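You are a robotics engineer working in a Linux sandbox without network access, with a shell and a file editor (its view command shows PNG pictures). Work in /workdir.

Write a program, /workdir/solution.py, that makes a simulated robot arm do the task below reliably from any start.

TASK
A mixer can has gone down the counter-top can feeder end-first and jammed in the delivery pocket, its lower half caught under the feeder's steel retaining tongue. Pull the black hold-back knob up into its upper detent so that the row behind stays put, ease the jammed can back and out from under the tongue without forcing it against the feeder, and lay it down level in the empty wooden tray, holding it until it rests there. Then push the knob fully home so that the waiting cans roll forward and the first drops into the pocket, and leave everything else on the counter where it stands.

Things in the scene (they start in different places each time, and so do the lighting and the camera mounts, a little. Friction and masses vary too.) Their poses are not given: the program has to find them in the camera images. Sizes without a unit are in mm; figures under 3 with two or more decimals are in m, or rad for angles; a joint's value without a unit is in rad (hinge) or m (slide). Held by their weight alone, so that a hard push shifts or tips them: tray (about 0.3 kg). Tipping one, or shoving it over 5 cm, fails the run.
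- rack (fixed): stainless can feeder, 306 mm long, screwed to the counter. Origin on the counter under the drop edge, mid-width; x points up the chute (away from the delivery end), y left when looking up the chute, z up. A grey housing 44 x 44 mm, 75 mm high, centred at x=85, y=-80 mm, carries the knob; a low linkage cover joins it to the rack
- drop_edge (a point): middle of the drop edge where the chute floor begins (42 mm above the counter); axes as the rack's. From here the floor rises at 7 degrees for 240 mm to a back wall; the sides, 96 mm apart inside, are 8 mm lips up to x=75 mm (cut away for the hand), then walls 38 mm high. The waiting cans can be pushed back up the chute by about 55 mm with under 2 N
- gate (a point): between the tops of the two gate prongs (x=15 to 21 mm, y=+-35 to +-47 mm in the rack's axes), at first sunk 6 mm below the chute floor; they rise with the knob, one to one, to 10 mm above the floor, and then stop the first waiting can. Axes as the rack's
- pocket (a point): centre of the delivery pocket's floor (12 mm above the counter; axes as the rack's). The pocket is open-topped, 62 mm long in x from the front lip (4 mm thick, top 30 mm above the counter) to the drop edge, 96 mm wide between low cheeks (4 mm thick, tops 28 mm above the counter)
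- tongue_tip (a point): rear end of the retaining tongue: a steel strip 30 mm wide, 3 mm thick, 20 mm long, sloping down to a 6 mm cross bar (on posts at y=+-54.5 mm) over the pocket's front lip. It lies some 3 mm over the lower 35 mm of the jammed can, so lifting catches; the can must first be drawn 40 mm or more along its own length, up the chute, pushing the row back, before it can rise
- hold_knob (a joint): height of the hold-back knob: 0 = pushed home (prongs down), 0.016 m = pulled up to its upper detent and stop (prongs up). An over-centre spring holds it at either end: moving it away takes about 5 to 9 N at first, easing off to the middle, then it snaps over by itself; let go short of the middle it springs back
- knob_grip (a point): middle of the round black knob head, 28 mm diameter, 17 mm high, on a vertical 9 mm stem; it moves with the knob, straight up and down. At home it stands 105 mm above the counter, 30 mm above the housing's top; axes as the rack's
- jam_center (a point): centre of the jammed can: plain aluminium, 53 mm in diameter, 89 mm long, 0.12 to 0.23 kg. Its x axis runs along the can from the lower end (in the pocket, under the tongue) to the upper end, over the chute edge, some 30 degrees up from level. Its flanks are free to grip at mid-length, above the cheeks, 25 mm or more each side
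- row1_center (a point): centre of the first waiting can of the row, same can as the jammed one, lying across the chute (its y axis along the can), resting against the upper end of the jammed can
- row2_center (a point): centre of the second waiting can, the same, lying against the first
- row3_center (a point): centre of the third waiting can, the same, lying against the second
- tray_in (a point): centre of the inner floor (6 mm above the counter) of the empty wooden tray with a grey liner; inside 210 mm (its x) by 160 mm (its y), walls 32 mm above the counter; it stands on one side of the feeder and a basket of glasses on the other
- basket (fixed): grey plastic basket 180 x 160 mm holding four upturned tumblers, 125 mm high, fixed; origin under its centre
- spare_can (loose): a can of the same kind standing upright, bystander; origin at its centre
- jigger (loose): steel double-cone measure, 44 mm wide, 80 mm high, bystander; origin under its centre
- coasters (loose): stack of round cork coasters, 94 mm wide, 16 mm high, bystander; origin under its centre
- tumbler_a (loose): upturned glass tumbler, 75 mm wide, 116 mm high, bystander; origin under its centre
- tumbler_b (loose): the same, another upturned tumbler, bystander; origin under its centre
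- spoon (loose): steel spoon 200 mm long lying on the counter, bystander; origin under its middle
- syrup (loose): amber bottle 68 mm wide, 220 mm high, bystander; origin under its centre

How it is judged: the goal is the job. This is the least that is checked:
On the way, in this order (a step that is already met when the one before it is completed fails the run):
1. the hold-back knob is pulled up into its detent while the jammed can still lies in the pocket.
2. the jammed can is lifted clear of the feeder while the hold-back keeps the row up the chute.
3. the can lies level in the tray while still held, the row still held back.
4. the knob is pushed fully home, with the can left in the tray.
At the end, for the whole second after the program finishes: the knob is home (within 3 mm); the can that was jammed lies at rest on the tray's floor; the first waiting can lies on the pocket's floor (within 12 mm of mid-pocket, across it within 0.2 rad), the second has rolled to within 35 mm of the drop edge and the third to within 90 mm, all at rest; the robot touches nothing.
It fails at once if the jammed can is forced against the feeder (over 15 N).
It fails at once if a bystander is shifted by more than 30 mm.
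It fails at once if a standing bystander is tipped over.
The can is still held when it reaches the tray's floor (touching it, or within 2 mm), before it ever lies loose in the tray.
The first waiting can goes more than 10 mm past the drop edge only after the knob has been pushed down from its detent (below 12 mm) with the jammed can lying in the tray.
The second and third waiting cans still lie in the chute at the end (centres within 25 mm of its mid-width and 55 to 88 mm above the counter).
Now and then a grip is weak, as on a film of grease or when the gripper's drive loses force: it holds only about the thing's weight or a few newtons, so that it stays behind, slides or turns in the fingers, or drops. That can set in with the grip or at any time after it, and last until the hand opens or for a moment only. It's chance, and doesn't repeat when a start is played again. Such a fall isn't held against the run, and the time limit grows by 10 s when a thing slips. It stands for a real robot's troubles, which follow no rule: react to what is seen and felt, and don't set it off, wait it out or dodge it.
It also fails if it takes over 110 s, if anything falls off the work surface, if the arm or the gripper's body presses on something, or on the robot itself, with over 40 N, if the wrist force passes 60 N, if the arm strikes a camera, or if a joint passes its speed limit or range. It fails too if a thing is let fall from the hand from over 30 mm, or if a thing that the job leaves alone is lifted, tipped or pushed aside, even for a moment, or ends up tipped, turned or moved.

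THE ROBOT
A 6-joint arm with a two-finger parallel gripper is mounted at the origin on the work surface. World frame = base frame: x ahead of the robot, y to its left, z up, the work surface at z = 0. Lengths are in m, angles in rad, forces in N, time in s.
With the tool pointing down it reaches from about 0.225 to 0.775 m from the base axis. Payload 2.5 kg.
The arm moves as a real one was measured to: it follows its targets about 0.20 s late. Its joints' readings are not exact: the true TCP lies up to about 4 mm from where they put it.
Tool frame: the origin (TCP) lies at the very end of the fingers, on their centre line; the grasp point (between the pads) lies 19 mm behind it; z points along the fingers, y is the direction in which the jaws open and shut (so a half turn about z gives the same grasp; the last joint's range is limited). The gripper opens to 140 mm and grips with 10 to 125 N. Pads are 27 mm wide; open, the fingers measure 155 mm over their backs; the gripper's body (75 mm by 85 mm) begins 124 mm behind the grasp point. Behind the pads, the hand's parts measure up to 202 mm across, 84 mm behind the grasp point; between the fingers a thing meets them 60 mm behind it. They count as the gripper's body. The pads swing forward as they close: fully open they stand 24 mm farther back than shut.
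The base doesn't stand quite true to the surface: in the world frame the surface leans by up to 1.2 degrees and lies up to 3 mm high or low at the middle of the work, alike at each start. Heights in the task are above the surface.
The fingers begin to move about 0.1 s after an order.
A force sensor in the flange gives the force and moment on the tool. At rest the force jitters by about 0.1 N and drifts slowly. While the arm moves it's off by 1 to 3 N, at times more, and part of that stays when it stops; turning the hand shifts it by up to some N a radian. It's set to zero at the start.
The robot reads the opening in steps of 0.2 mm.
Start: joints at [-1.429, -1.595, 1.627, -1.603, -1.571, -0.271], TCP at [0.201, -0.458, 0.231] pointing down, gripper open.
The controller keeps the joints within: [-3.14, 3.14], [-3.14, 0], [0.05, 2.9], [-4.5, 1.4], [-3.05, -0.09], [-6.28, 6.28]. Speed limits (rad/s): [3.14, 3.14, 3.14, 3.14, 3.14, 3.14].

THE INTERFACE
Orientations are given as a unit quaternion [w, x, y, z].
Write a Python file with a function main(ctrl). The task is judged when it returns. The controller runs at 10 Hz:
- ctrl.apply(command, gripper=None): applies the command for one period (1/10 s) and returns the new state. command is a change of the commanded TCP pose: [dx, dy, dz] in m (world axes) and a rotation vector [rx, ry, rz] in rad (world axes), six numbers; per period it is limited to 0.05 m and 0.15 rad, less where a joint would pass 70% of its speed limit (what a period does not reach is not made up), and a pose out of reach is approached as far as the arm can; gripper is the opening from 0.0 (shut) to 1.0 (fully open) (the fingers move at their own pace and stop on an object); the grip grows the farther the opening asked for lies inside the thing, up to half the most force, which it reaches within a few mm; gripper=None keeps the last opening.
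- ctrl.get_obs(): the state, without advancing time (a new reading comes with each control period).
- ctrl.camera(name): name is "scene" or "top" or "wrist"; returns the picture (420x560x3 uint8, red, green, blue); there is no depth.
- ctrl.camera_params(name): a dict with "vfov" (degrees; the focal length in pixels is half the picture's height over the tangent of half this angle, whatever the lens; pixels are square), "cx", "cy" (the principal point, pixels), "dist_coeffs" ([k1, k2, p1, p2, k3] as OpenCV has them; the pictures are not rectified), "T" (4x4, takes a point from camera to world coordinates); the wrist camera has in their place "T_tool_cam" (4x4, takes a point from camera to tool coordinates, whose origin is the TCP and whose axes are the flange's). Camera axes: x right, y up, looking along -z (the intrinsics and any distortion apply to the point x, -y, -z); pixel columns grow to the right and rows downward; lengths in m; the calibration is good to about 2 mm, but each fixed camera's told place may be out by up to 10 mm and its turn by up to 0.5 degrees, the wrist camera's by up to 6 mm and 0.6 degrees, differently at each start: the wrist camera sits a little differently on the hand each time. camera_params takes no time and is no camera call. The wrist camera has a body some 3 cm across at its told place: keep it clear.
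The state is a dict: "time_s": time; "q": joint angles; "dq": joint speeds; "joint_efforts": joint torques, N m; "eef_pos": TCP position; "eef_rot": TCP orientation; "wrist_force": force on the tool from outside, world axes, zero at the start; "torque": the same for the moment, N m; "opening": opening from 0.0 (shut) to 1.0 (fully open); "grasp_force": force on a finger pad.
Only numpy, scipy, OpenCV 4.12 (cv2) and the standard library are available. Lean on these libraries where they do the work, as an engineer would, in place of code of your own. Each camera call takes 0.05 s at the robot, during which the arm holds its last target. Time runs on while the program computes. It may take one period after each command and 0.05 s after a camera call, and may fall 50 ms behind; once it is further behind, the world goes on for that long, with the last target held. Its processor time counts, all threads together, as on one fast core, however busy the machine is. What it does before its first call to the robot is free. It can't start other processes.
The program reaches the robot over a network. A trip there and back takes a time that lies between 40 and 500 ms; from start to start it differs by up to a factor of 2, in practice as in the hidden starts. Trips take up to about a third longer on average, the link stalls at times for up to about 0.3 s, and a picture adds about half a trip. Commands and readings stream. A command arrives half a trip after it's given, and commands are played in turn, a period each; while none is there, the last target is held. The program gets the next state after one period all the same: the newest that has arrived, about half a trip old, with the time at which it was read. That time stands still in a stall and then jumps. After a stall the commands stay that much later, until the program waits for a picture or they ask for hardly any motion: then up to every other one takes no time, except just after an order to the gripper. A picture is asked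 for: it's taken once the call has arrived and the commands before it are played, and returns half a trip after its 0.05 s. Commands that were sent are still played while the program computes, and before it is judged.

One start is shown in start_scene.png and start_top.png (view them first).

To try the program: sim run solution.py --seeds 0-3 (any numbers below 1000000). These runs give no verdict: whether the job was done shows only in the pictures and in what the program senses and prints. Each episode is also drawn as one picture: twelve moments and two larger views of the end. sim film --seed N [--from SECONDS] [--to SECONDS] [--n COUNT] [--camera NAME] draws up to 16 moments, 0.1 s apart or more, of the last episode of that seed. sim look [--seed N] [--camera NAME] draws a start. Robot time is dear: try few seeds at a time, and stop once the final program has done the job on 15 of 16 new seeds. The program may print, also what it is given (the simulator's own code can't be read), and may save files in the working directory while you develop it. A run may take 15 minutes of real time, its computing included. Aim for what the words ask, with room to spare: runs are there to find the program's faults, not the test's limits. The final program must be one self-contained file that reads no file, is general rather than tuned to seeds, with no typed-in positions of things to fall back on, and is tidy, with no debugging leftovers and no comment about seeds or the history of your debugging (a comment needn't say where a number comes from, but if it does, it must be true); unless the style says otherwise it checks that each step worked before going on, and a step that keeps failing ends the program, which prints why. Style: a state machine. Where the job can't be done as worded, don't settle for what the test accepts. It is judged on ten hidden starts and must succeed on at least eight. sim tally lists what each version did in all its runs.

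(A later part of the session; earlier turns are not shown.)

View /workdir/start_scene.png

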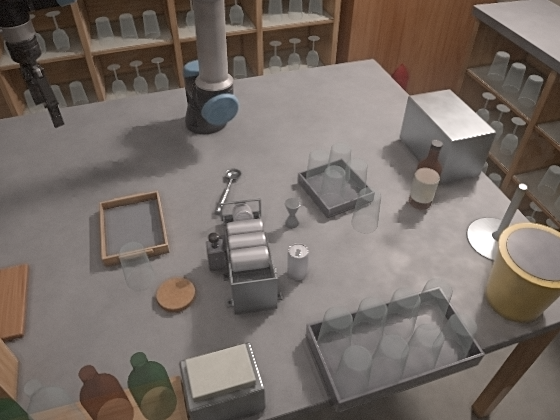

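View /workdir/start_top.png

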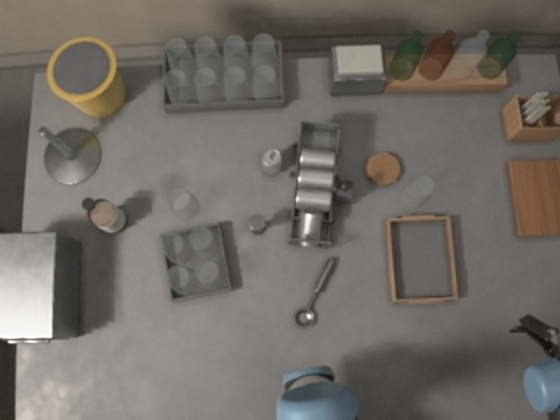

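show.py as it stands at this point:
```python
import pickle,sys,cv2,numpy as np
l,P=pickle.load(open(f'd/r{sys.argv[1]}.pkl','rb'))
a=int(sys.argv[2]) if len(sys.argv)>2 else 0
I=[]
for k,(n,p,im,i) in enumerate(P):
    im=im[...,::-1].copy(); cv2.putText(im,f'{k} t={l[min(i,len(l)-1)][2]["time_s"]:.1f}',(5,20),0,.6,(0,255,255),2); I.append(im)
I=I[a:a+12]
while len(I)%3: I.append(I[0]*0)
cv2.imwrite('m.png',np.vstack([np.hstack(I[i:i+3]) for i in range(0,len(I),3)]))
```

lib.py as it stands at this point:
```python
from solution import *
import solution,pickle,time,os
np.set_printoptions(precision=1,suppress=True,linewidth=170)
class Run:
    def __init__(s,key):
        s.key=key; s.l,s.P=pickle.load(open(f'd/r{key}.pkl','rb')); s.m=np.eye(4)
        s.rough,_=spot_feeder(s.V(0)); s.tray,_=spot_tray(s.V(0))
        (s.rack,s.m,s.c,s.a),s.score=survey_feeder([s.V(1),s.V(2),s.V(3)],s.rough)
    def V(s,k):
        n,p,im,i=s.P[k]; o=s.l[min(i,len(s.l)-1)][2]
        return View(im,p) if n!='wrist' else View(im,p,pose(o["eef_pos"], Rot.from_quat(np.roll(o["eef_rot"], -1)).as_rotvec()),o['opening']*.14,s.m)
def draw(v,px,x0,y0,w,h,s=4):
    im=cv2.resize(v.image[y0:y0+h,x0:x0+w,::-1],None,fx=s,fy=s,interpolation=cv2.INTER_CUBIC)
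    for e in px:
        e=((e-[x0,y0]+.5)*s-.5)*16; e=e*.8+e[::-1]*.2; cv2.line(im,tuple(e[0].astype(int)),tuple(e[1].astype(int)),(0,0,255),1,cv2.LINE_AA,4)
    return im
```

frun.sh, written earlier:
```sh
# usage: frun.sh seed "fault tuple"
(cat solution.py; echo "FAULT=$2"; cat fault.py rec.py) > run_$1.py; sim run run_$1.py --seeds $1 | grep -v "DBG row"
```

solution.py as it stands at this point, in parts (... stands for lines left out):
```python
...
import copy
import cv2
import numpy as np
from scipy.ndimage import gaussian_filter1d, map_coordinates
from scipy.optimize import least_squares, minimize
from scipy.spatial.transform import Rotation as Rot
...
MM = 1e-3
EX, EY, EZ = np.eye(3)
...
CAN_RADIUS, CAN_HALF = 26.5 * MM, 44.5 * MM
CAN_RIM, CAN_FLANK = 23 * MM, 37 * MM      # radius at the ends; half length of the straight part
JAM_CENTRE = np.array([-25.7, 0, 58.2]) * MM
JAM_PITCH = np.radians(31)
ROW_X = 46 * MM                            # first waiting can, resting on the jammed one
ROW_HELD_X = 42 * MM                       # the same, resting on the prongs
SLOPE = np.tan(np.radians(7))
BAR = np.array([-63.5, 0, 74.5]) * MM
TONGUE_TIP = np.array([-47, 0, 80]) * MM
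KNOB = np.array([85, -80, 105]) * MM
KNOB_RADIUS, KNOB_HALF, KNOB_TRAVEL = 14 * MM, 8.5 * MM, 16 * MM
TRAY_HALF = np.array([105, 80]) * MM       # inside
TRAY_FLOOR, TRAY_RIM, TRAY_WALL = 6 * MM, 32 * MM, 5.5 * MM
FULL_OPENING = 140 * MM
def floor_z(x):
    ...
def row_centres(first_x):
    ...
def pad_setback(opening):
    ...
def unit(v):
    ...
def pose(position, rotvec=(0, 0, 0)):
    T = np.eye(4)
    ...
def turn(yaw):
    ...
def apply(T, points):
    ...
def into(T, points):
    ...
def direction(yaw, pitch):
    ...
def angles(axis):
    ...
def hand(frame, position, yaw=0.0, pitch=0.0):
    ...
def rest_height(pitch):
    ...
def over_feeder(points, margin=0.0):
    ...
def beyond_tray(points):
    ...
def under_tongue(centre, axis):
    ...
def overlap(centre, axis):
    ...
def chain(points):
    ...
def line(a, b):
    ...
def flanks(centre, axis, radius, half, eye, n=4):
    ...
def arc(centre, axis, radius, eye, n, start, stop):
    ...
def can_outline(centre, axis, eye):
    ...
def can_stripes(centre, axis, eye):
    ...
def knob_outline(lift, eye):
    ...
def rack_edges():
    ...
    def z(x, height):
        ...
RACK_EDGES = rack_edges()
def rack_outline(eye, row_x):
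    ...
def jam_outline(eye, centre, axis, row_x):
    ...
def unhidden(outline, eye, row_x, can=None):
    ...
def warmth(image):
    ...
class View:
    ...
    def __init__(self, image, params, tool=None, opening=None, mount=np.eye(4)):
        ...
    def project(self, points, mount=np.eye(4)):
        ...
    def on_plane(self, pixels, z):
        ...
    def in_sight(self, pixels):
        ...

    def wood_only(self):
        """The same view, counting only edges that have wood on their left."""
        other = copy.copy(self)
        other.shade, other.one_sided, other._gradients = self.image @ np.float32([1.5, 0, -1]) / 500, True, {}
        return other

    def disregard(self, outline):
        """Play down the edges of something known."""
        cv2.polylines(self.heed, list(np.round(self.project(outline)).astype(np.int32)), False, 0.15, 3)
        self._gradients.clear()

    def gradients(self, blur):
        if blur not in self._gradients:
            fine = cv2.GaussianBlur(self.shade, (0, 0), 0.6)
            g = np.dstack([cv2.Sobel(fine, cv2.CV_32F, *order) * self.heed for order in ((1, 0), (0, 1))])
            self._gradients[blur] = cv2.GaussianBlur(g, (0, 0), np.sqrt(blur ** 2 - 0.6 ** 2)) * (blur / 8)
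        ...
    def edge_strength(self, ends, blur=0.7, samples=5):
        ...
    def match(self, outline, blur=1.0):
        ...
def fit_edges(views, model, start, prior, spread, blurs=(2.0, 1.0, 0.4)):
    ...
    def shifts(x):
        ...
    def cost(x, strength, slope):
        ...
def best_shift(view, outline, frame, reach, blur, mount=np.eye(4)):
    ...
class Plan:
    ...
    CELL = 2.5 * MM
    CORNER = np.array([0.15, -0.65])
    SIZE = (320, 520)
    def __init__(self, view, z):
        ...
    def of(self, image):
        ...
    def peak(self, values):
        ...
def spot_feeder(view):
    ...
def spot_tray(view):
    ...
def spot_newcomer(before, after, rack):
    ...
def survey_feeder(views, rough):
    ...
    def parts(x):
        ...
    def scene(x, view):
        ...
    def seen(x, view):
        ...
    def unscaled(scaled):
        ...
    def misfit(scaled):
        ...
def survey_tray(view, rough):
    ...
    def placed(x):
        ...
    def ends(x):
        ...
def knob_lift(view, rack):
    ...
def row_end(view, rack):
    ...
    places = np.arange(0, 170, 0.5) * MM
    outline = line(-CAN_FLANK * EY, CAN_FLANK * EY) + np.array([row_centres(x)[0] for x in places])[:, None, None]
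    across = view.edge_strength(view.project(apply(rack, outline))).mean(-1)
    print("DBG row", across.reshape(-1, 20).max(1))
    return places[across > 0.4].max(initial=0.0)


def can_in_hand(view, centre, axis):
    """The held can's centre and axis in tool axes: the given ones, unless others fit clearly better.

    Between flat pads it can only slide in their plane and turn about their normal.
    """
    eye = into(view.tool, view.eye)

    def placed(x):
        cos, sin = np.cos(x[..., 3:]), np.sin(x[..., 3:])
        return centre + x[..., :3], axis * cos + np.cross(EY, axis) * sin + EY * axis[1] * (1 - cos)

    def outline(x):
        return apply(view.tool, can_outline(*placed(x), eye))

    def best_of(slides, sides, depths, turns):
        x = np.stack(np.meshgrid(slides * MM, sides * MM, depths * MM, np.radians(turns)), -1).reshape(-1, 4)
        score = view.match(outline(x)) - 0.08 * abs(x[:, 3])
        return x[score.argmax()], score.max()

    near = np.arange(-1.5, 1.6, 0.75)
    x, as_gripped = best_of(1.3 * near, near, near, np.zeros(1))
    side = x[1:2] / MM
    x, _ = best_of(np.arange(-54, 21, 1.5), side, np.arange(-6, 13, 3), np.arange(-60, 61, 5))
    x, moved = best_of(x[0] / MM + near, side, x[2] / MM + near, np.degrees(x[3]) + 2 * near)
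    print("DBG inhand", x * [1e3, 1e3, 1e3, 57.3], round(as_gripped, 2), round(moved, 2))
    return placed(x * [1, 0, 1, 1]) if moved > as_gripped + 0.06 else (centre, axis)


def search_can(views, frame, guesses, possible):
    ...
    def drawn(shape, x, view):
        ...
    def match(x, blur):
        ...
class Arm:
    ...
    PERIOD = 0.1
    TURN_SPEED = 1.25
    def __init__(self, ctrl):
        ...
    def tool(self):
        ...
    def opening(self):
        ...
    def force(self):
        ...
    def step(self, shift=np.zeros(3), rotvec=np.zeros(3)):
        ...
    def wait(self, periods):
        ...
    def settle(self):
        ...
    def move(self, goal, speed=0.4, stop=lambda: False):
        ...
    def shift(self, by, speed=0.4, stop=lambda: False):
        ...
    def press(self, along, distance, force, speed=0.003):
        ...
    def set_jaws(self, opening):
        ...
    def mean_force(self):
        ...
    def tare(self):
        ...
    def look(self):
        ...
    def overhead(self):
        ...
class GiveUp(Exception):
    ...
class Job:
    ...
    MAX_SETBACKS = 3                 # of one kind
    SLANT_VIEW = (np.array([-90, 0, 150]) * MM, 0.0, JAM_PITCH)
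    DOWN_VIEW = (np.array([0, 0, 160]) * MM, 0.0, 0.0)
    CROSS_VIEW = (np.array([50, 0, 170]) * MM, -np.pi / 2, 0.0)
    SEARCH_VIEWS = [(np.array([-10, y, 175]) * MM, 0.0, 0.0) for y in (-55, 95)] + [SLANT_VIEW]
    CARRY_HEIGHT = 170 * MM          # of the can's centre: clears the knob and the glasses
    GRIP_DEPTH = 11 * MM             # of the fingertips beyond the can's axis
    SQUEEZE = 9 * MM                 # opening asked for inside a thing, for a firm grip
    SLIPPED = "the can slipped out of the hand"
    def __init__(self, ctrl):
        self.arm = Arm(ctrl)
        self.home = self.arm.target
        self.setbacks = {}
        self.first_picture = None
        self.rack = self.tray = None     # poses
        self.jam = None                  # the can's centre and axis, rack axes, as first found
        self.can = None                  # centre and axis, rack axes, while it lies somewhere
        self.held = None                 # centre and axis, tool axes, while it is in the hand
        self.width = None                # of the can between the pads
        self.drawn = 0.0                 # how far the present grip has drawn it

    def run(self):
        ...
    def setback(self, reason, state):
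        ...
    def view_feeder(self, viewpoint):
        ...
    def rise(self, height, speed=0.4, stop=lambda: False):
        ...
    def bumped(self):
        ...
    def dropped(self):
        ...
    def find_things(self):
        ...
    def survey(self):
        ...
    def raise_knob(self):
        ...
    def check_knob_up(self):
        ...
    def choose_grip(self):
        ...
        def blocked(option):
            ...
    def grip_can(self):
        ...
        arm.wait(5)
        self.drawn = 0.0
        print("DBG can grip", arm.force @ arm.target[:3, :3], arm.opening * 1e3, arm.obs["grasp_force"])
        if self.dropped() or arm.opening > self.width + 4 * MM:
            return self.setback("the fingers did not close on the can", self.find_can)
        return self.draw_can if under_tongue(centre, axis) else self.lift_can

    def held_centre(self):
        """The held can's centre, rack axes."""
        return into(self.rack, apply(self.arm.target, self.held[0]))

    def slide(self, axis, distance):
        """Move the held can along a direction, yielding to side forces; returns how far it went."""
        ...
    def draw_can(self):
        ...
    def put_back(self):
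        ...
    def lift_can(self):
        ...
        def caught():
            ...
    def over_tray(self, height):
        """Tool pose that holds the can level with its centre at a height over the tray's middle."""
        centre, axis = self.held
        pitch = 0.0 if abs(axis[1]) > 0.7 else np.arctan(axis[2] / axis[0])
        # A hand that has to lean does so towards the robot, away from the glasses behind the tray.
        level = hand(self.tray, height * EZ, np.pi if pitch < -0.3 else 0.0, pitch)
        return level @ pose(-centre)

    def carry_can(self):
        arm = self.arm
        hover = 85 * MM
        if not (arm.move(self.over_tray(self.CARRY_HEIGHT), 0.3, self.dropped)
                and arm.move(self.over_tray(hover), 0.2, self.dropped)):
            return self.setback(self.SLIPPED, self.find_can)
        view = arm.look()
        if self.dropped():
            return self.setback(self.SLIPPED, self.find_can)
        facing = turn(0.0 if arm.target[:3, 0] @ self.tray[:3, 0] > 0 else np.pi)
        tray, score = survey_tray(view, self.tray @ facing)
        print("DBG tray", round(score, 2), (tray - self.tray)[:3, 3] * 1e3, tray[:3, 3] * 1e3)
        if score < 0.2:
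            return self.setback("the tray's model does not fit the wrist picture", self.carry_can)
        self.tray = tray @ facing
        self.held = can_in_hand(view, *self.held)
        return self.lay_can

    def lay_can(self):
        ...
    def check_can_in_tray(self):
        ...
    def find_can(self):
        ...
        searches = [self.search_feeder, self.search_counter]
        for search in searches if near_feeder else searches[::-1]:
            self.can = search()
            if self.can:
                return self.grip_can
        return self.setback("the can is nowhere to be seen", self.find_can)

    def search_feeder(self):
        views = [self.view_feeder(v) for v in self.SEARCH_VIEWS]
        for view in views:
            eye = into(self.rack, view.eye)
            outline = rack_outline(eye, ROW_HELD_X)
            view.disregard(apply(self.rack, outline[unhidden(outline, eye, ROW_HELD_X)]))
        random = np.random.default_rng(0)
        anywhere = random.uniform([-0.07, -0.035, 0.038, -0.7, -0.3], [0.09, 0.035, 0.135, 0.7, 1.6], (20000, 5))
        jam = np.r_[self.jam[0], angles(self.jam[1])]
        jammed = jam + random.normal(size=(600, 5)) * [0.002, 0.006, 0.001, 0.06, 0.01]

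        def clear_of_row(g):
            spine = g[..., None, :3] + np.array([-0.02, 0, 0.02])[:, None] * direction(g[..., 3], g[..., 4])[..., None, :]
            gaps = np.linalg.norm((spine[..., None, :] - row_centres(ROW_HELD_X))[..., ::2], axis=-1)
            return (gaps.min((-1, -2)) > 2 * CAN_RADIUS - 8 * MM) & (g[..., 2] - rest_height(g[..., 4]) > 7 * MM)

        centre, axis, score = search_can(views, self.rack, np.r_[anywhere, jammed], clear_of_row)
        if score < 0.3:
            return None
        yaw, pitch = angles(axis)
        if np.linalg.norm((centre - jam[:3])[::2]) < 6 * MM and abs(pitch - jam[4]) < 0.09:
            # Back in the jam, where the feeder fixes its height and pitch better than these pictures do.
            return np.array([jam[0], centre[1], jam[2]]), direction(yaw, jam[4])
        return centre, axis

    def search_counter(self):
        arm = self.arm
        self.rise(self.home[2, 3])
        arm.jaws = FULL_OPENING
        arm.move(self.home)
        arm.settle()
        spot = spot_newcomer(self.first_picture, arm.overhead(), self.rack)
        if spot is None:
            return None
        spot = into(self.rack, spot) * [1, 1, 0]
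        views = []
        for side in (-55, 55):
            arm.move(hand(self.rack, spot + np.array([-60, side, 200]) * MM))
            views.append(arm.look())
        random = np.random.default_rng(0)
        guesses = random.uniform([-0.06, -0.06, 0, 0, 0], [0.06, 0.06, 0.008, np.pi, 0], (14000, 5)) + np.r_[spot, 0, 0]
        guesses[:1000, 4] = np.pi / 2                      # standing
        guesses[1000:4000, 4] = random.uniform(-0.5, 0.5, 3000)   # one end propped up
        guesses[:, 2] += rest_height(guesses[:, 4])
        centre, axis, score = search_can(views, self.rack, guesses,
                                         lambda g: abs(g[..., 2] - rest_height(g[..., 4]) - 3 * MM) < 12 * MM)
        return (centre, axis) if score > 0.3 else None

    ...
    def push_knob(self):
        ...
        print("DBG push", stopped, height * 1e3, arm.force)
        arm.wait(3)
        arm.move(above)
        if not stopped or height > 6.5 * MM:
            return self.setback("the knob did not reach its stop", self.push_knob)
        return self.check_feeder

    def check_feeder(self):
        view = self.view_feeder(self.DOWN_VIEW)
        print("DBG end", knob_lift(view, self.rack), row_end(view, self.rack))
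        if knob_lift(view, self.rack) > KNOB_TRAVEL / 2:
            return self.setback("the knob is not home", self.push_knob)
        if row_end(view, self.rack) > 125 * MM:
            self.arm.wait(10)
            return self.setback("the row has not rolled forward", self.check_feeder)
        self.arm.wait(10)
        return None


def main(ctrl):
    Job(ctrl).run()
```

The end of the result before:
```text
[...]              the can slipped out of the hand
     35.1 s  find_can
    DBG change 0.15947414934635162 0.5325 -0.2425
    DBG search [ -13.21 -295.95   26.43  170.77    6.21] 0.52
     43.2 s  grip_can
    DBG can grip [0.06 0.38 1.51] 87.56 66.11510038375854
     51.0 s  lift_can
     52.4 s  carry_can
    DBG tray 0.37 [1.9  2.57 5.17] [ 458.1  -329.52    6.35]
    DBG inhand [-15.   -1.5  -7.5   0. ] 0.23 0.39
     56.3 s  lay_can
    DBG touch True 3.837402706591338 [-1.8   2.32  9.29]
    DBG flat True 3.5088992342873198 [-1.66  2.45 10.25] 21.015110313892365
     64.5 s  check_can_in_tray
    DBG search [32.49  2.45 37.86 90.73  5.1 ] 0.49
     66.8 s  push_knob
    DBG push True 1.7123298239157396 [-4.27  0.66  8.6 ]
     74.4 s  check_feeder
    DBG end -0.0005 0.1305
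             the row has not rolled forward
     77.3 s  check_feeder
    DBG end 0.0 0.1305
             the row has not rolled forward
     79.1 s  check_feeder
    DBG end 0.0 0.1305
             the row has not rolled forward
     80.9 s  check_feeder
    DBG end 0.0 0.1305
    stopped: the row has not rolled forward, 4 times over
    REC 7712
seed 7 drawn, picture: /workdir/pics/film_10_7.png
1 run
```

```bash
cd /workdir; python3 show.py 7712 5; cp m.png m2.png; python3 show.py 5629 5; sim film --seed 6 --from 33 --to 36 --n 8 --camera wrist
```

View /workdir/m2.png

View /workdir/m.png

```text
picture: /workdir/pics/part_0_6.png
```

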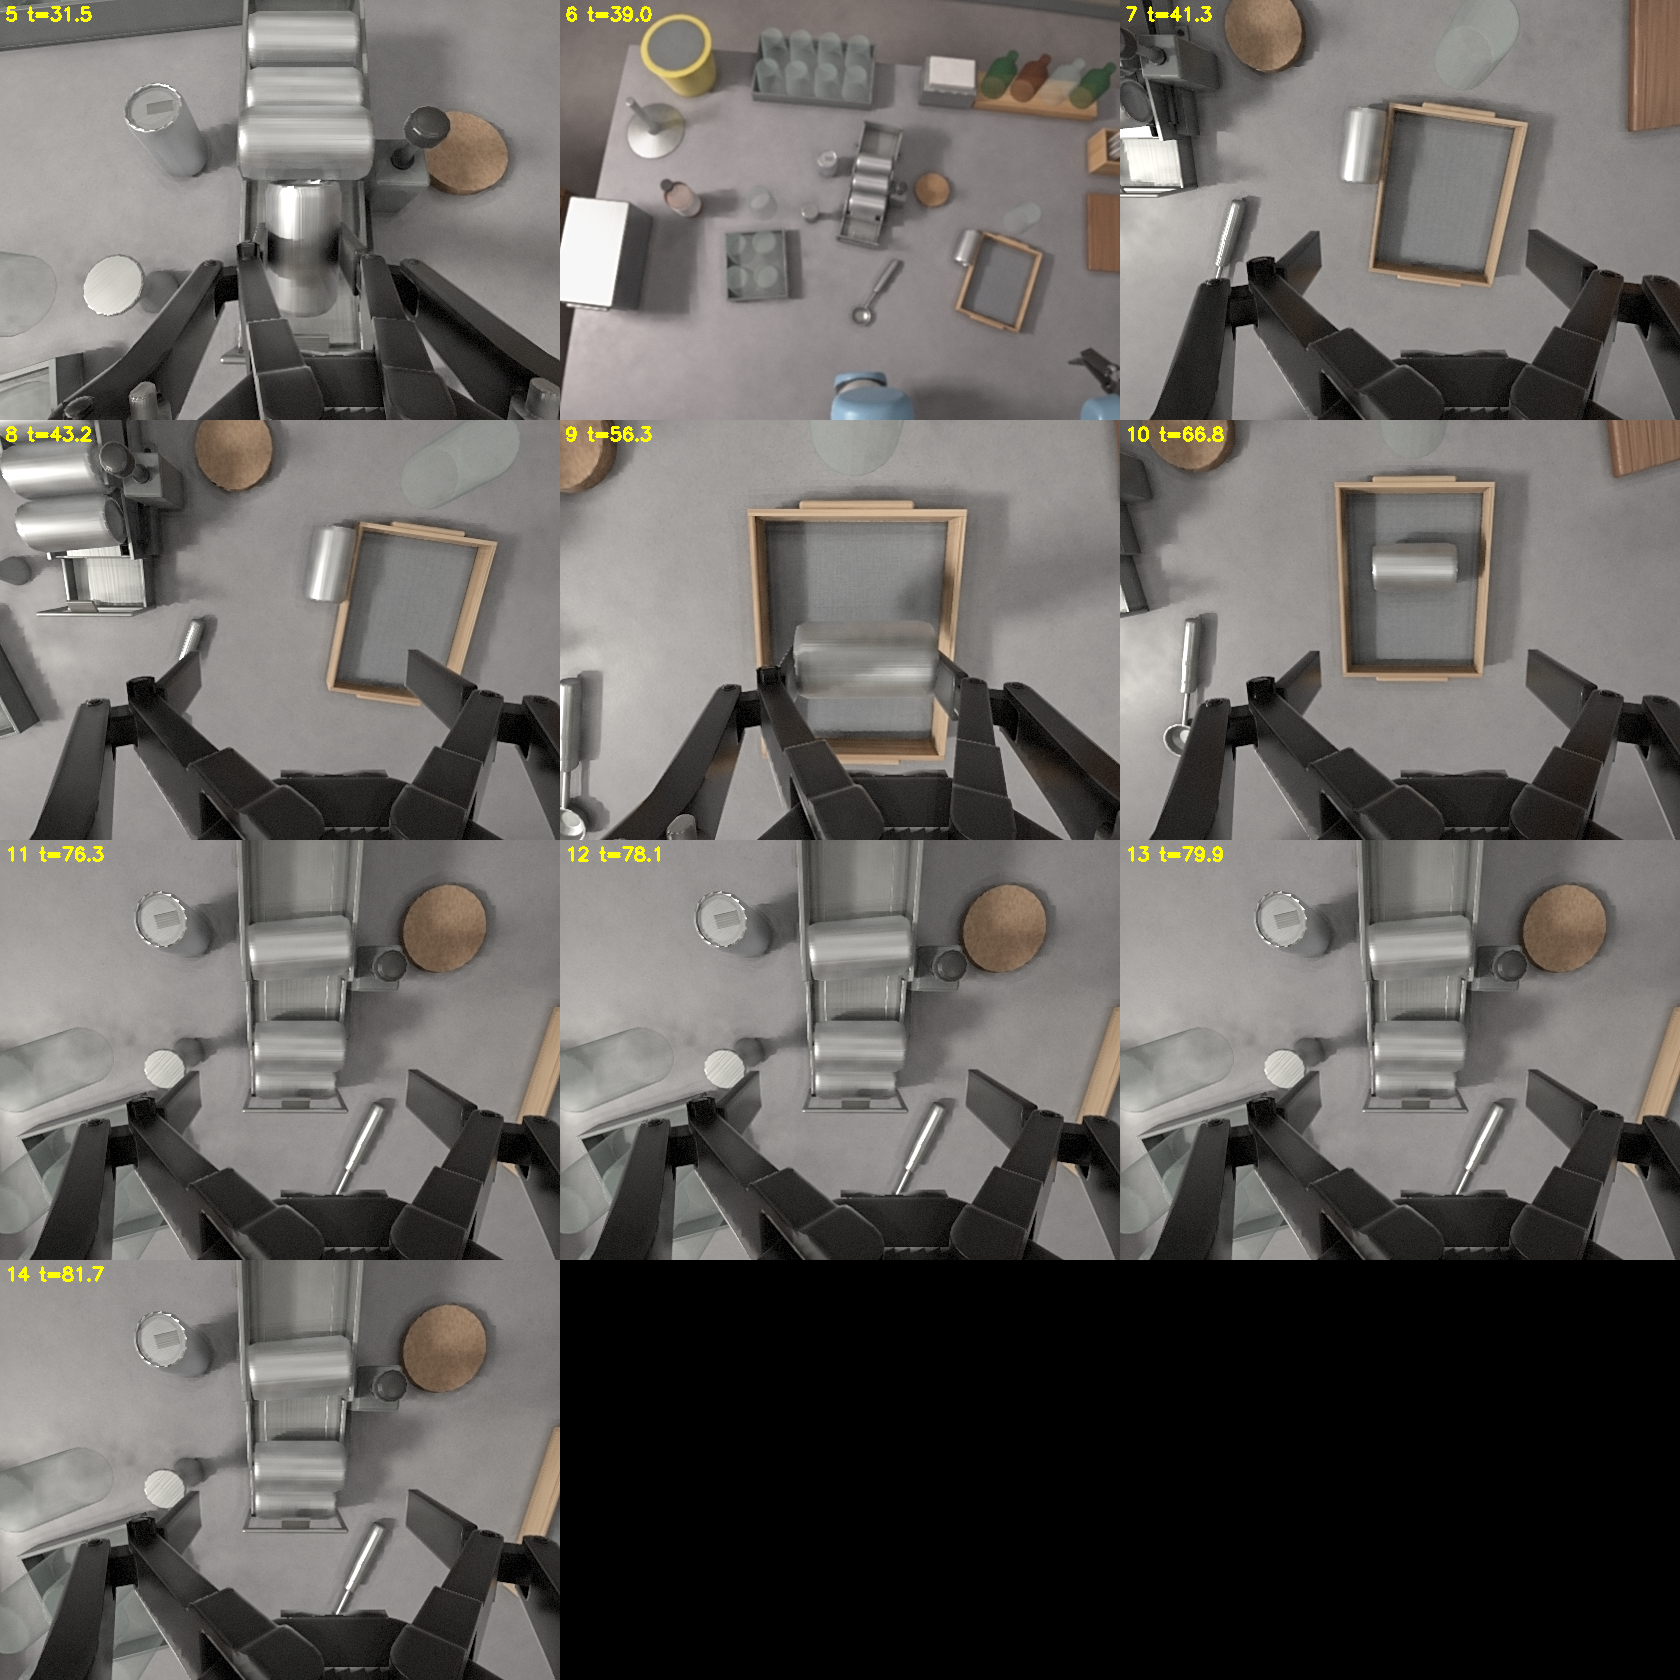

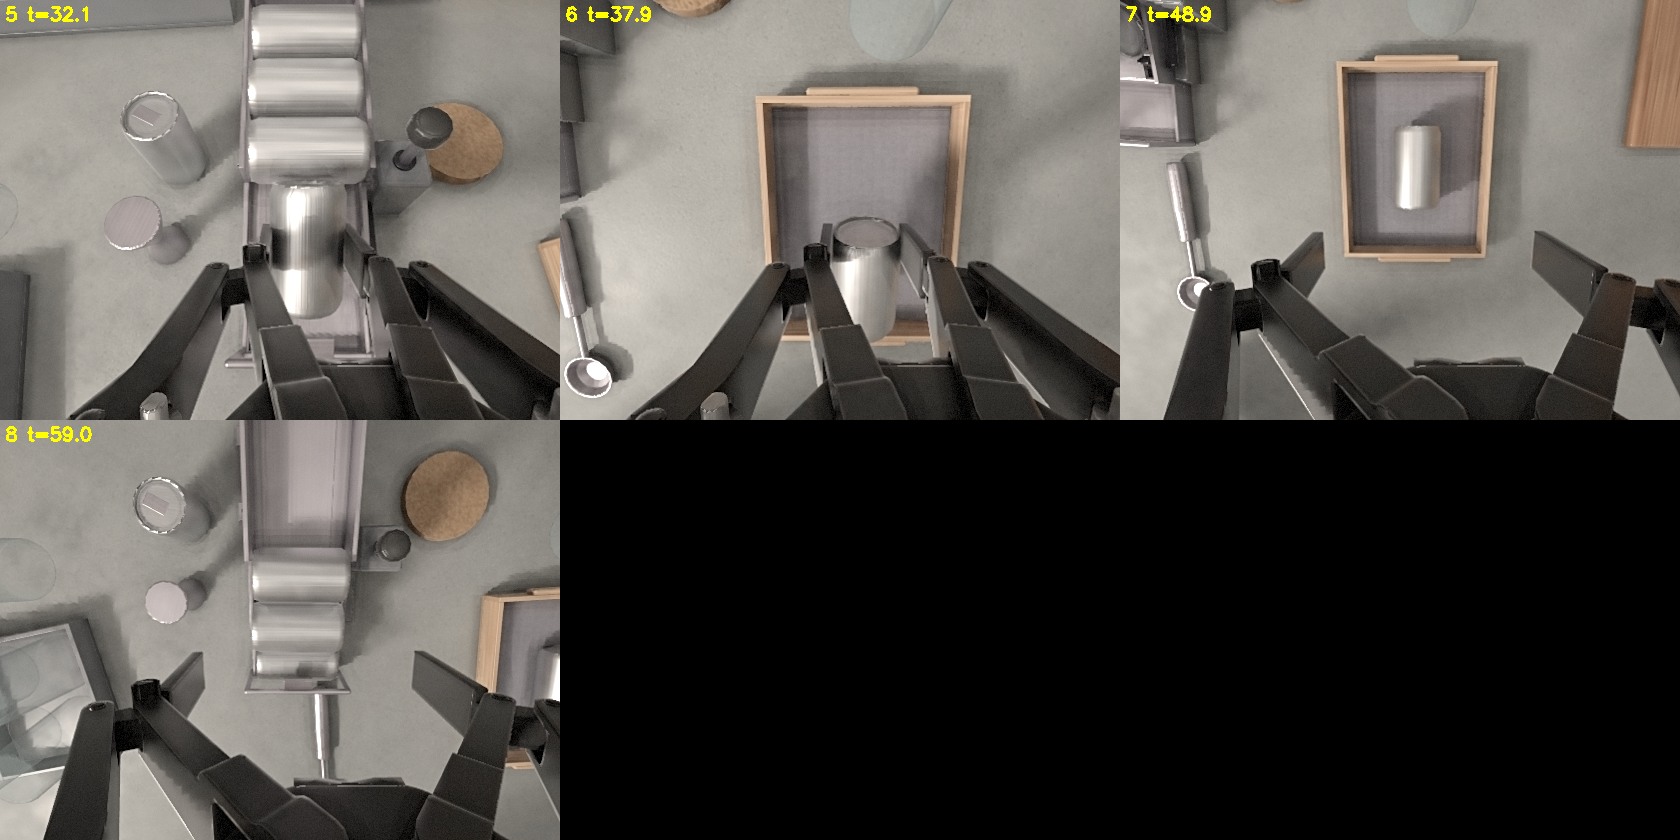

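```bash
cd /workdir; sim film --seed 7 --from 28 --to 34 --n 16 --camera wrist; cp pics/$(ls -t pics|head -1) m.png;  sim film --seed 7 --from 69.5 --to 73.5 --n 12 --camera wrist; cp pics/$(ls -t pics|head -1) m2.png
```

View /workdir/m.png

View /workdir/m2.png

```text
picture: /workdir/pics/part_1_7.png
picture: /workdir/pics/part_2_7.png
```

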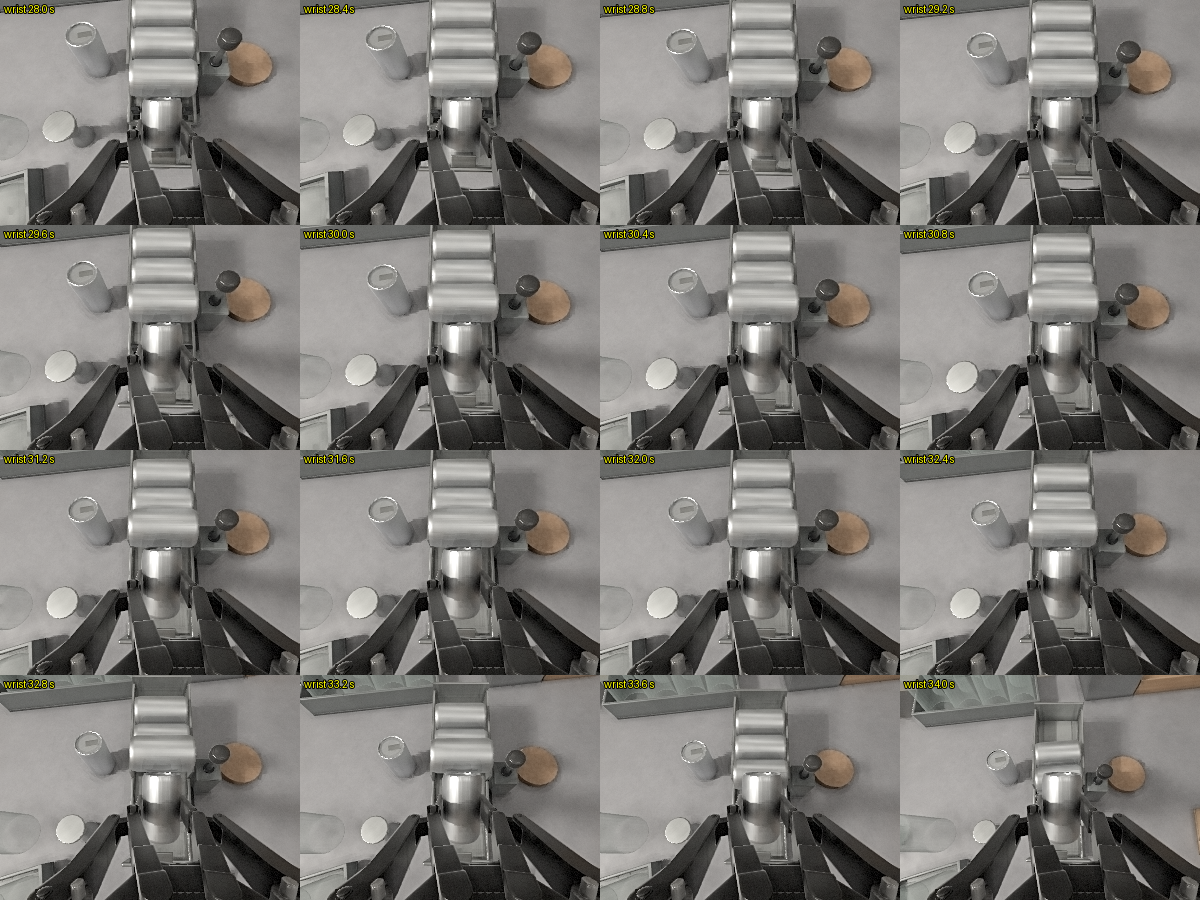

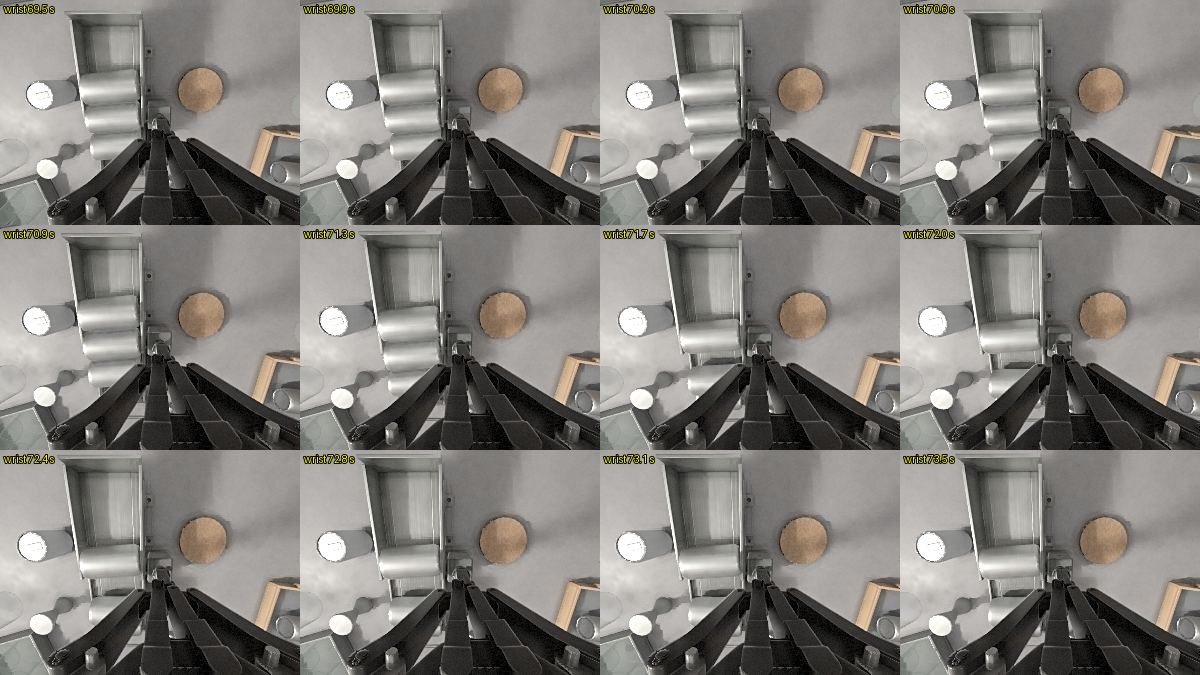

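```bash
cd /workdir; cat > t9.py <<'E'
from lib import *
r=Run('7712'); I=[]
c=np.array([-13.21,-295.95,26.43])*MM; a=direction(np.radians(170.77),np.radians(6.2))
for k,x0,y0 in ((7,190,85),(8,280,85)):
    v=r.V(k); I.append(draw(v,v.project(can_outline(apply(r.rack,c),r.rack[:3,:3]@a,v.eye)),x0,y0,110,120,4))
v=r.V(9); I.append(draw(v,v.project(can_outline(apply(v.tool,np.array([0,0,-.0183])),v.tool[:3,1],v.eye)),215,180,180,120,4))
cv2.imwrite('m.png',np.hstack(I))
E
python3 t9.py
```

View /workdir/m.png

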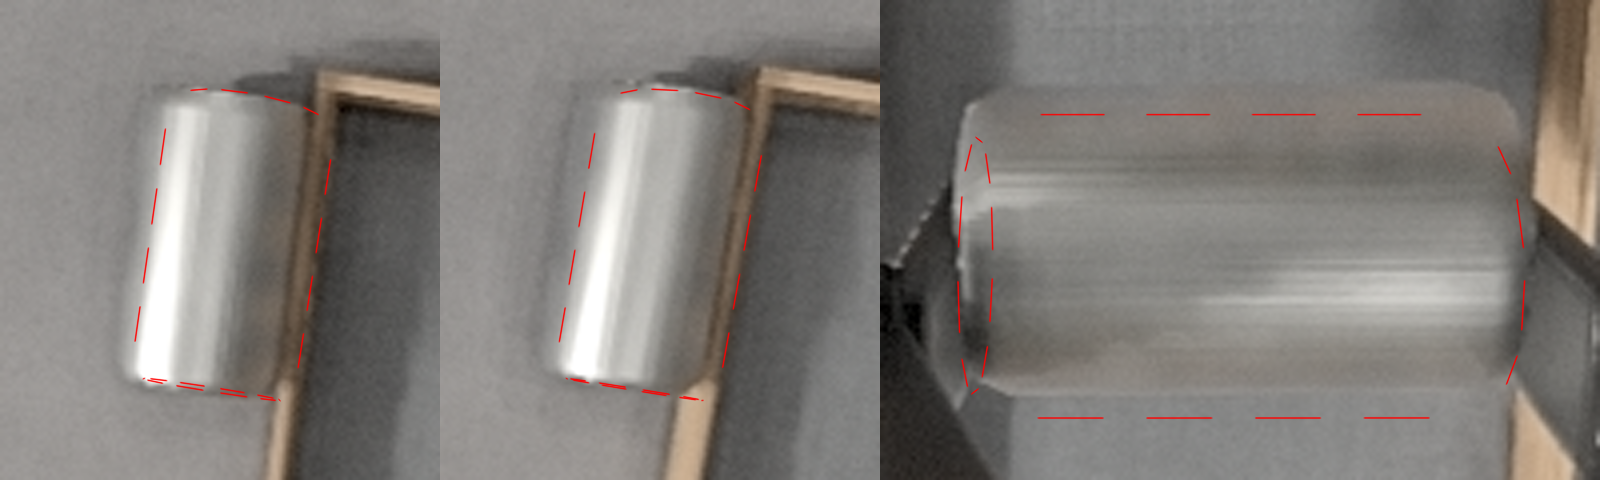

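```bash
cd /workdir; python3 - <<'E'
s=open('solution.py').read()
def rep(a,b):
    global s
    assert s.count(a)==1,a
    s=s.replace(a,b)
def between(a,b,new):
    global s
    i=s.index(a); j=s.index(b,i); s=s[:i]+new+s[j:]
between('    def check_feeder','def main','''    def check_feeder(self):
        view = self.view_feeder(self.DOWN_VIEW)
        end = row_end(view, self.rack)
        print("DBG end", knob_lift(view, self.rack), end)
        if knob_lift(view, self.rack) > KNOB_TRAVEL / 2:
            return self.setback("the knob is not home", self.push_knob)
        if end > 108 * MM:
            self.straggler = last_can(view, self.rack, end)
            return self.setback("the row has not rolled all the way", self.free_row)
        self.arm.wait(10)
        return None

    def free_row(self):
        """A can that rolls askew wedges between the walls: push its lagging end on with the fingertips."""
        arm = self.arm
        x, skew = self.straggler
        behind = x + CAN_RADIUS + 23 * MM
        tips = np.array([behind, np.copysign(24 * MM, skew), floor_z(behind) + 13 * MM])
        above = hand(self.rack, tips + 70 * MM * EZ)
        arm.set_jaws(0.0)
        arm.move(above)
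        arm.tare()
        if arm.move(hand(self.rack, tips), 0.06, self.bumped):
            t = arm.press(self.rack[:3, :3] @ unit(np.array([-1, 0, -SLOPE])), 25 * MM, 10.0, 0.01)
            print("DBG nudge", t, arm.force)
            arm.settle()
            arm.shift(4 * MM * self.rack[:3, 0])
        arm.move(above)
        return self.check_feeder


''')
rep('''def can_in_hand''','''def last_can(view, rack, end):
    """x of the row's last can and its skew, positive if its left end lies farther up the chute."""
    x, skew = (a.ravel() for a in np.meshgrid(end - CAN_RADIUS + np.arange(-10, 8) * MM, np.radians(np.arange(-12, 13))))
    can = np.array([row_centres(first)[0] for first in x]), direction(np.pi / 2 - skew, 0.0), into(rack, view.eye)
    best = np.argmax(view.match(apply(rack, can_outline(*can))) + view.match(apply(rack, can_stripes(*can))))
    print("DBG last", x[best], np.degrees(skew[best]))
    return x[best], skew[best]


def can_in_hand''')
rep("        self.drawn = 0.0                 # how far the present grip has drawn it\n","        self.drawn = 0.0                 # how far the present grip has drawn it\n        self.straggler = None            # x and skew of a waiting can that has stuck\n")
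rep('''        self.tray = tray @ facing
        self.held = can_in_hand(view, *self.held)
''','''        self.tray = tray @ facing
        if not self.held_by_ends():
            self.held = can_in_hand(view, *self.held)
''')
rep("pitch = 0.0 if abs(axis[1]) > 0.7 else","pitch = 0.0 if self.held_by_ends() else")
rep('''    def held_centre''','''    def held_by_ends(self):
        return self.width > 2 * CAN_RADIUS

    def held_centre''')
rep('''    def disregard(self, outline):
        """Play down the edges of something known."""
        cv2.polylines(self.heed, list(np.round(self.project(outline)).astype(np.int32)), False, 0.15, 3)
''','''    def disregard(self, outline):
        """Play down the edges along a known outline, and those of wood."""
        cv2.polylines(self.heed, list(np.round(self.project(outline)).astype(np.int32)), False, 0.15, 3)
        self.heed[cv2.dilate(np.uint8(warmth(self.image) > 0.13), np.ones((3, 3))) > 0] = 0.15
''')
rep('''        views = [self.view_feeder(v) for v in self.SEARCH_VIEWS]
        for view in views:
            eye = into(self.rack, view.eye)
            outline = rack_outline(eye, ROW_HELD_X)
            view.disregard(apply(self.rack, outline[unhidden(outline, eye, ROW_HELD_X)]))
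''','''        views = [self.search_view(v) for v in self.SEARCH_VIEWS]
''')
rep('''    def search_feeder(self):''','''    def search_view(self, viewpoint):
        """A wrist view in which the feeder, the row and the tray cannot be taken for the can."""
        view = self.view_feeder(viewpoint)
        eye = into(self.rack, view.eye)
        outline = rack_outline(eye, ROW_HELD_X)
        view.disregard(apply(self.rack, outline[unhidden(outline, eye, ROW_HELD_X)]))
        return view

    def search_feeder(self):''')
rep('''        views = []
        for side in (-55, 55):
            arm.move(hand(self.rack, spot + np.array([-60, side, 200]) * MM))
            views.append(arm.look())
''','''        views = [self.search_view((spot + np.array(offset) * MM,)) for offset in ((-80, -50, 200), (-30, 50, 200))]
''')
rep('''        return (centre, axis) if score > 0.3 else None''','''        if score < 0.3:
            return None
        yaw, pitch = angles(axis)
        return centre, direction(yaw, pitch if pitch > np.radians(10) else 0.0)''')
open('solution.py','w').write(s)
E
python3 - <<'E'
from lib import *
r=Run('7712'); v=r.V(11); last_can(v,r.rack,row_end(v,r.rack))
E
bash frun.sh 7 "('carry_can',8,4,58)" | tail -n +17
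```

```text
DBG row [0.3 0.5 0.3 0.8 0.5 0.2 0.1 0.2 0.3 0.4 0.2 0.5 0.4 0.4 0.2 0.  0. ]
DBG last 0.10700000000000001 -4.0
    DBG inhand [-0.75  0.    0.    0.  ] 0.54 0.54
     31.5 s  lift_can
     33.7 s  carry_can
             the can slipped out of the hand
     35.3 s  find_can
    DBG change 0.1596956104040146 0.53 -0.2425
    DBG search [ -18.89 -298.34   31.31  169.27    7.29] 0.46
     43.4 s  grip_can
    DBG can grip [0.16 0.38 3.34] 54.526 62.590800705511356
     50.4 s  lift_can
     51.9 s  carry_can
    DBG tray 0.01 [ 0.33  2.47 -0.39] [ 456.58 -329.59    0.81]
             the tray's model does not fit the wrist picture
     54.5 s  carry_can
    DBG tray 0.01 [ 1.52  0.5  -0.34] [ 457.77 -331.56    0.86]
             the tray's model does not fit the wrist picture
     57.3 s  carry_can
    DBG tray 0.01 [ 1.25  0.99 -0.61] [ 457.5  -331.07    0.6 ]
             the tray's model does not fit the wrist picture
     59.9 s  carry_can
    DBG tray 0.01 [0.87 0.31 0.71] [ 457.12 -331.75    1.91]
    stopped: the tray's model does not fit the wrist picture, 4 times over
    REC 7712
seed 7 drawn, picture: /workdir/pics/film_11_7.png
1 run
```

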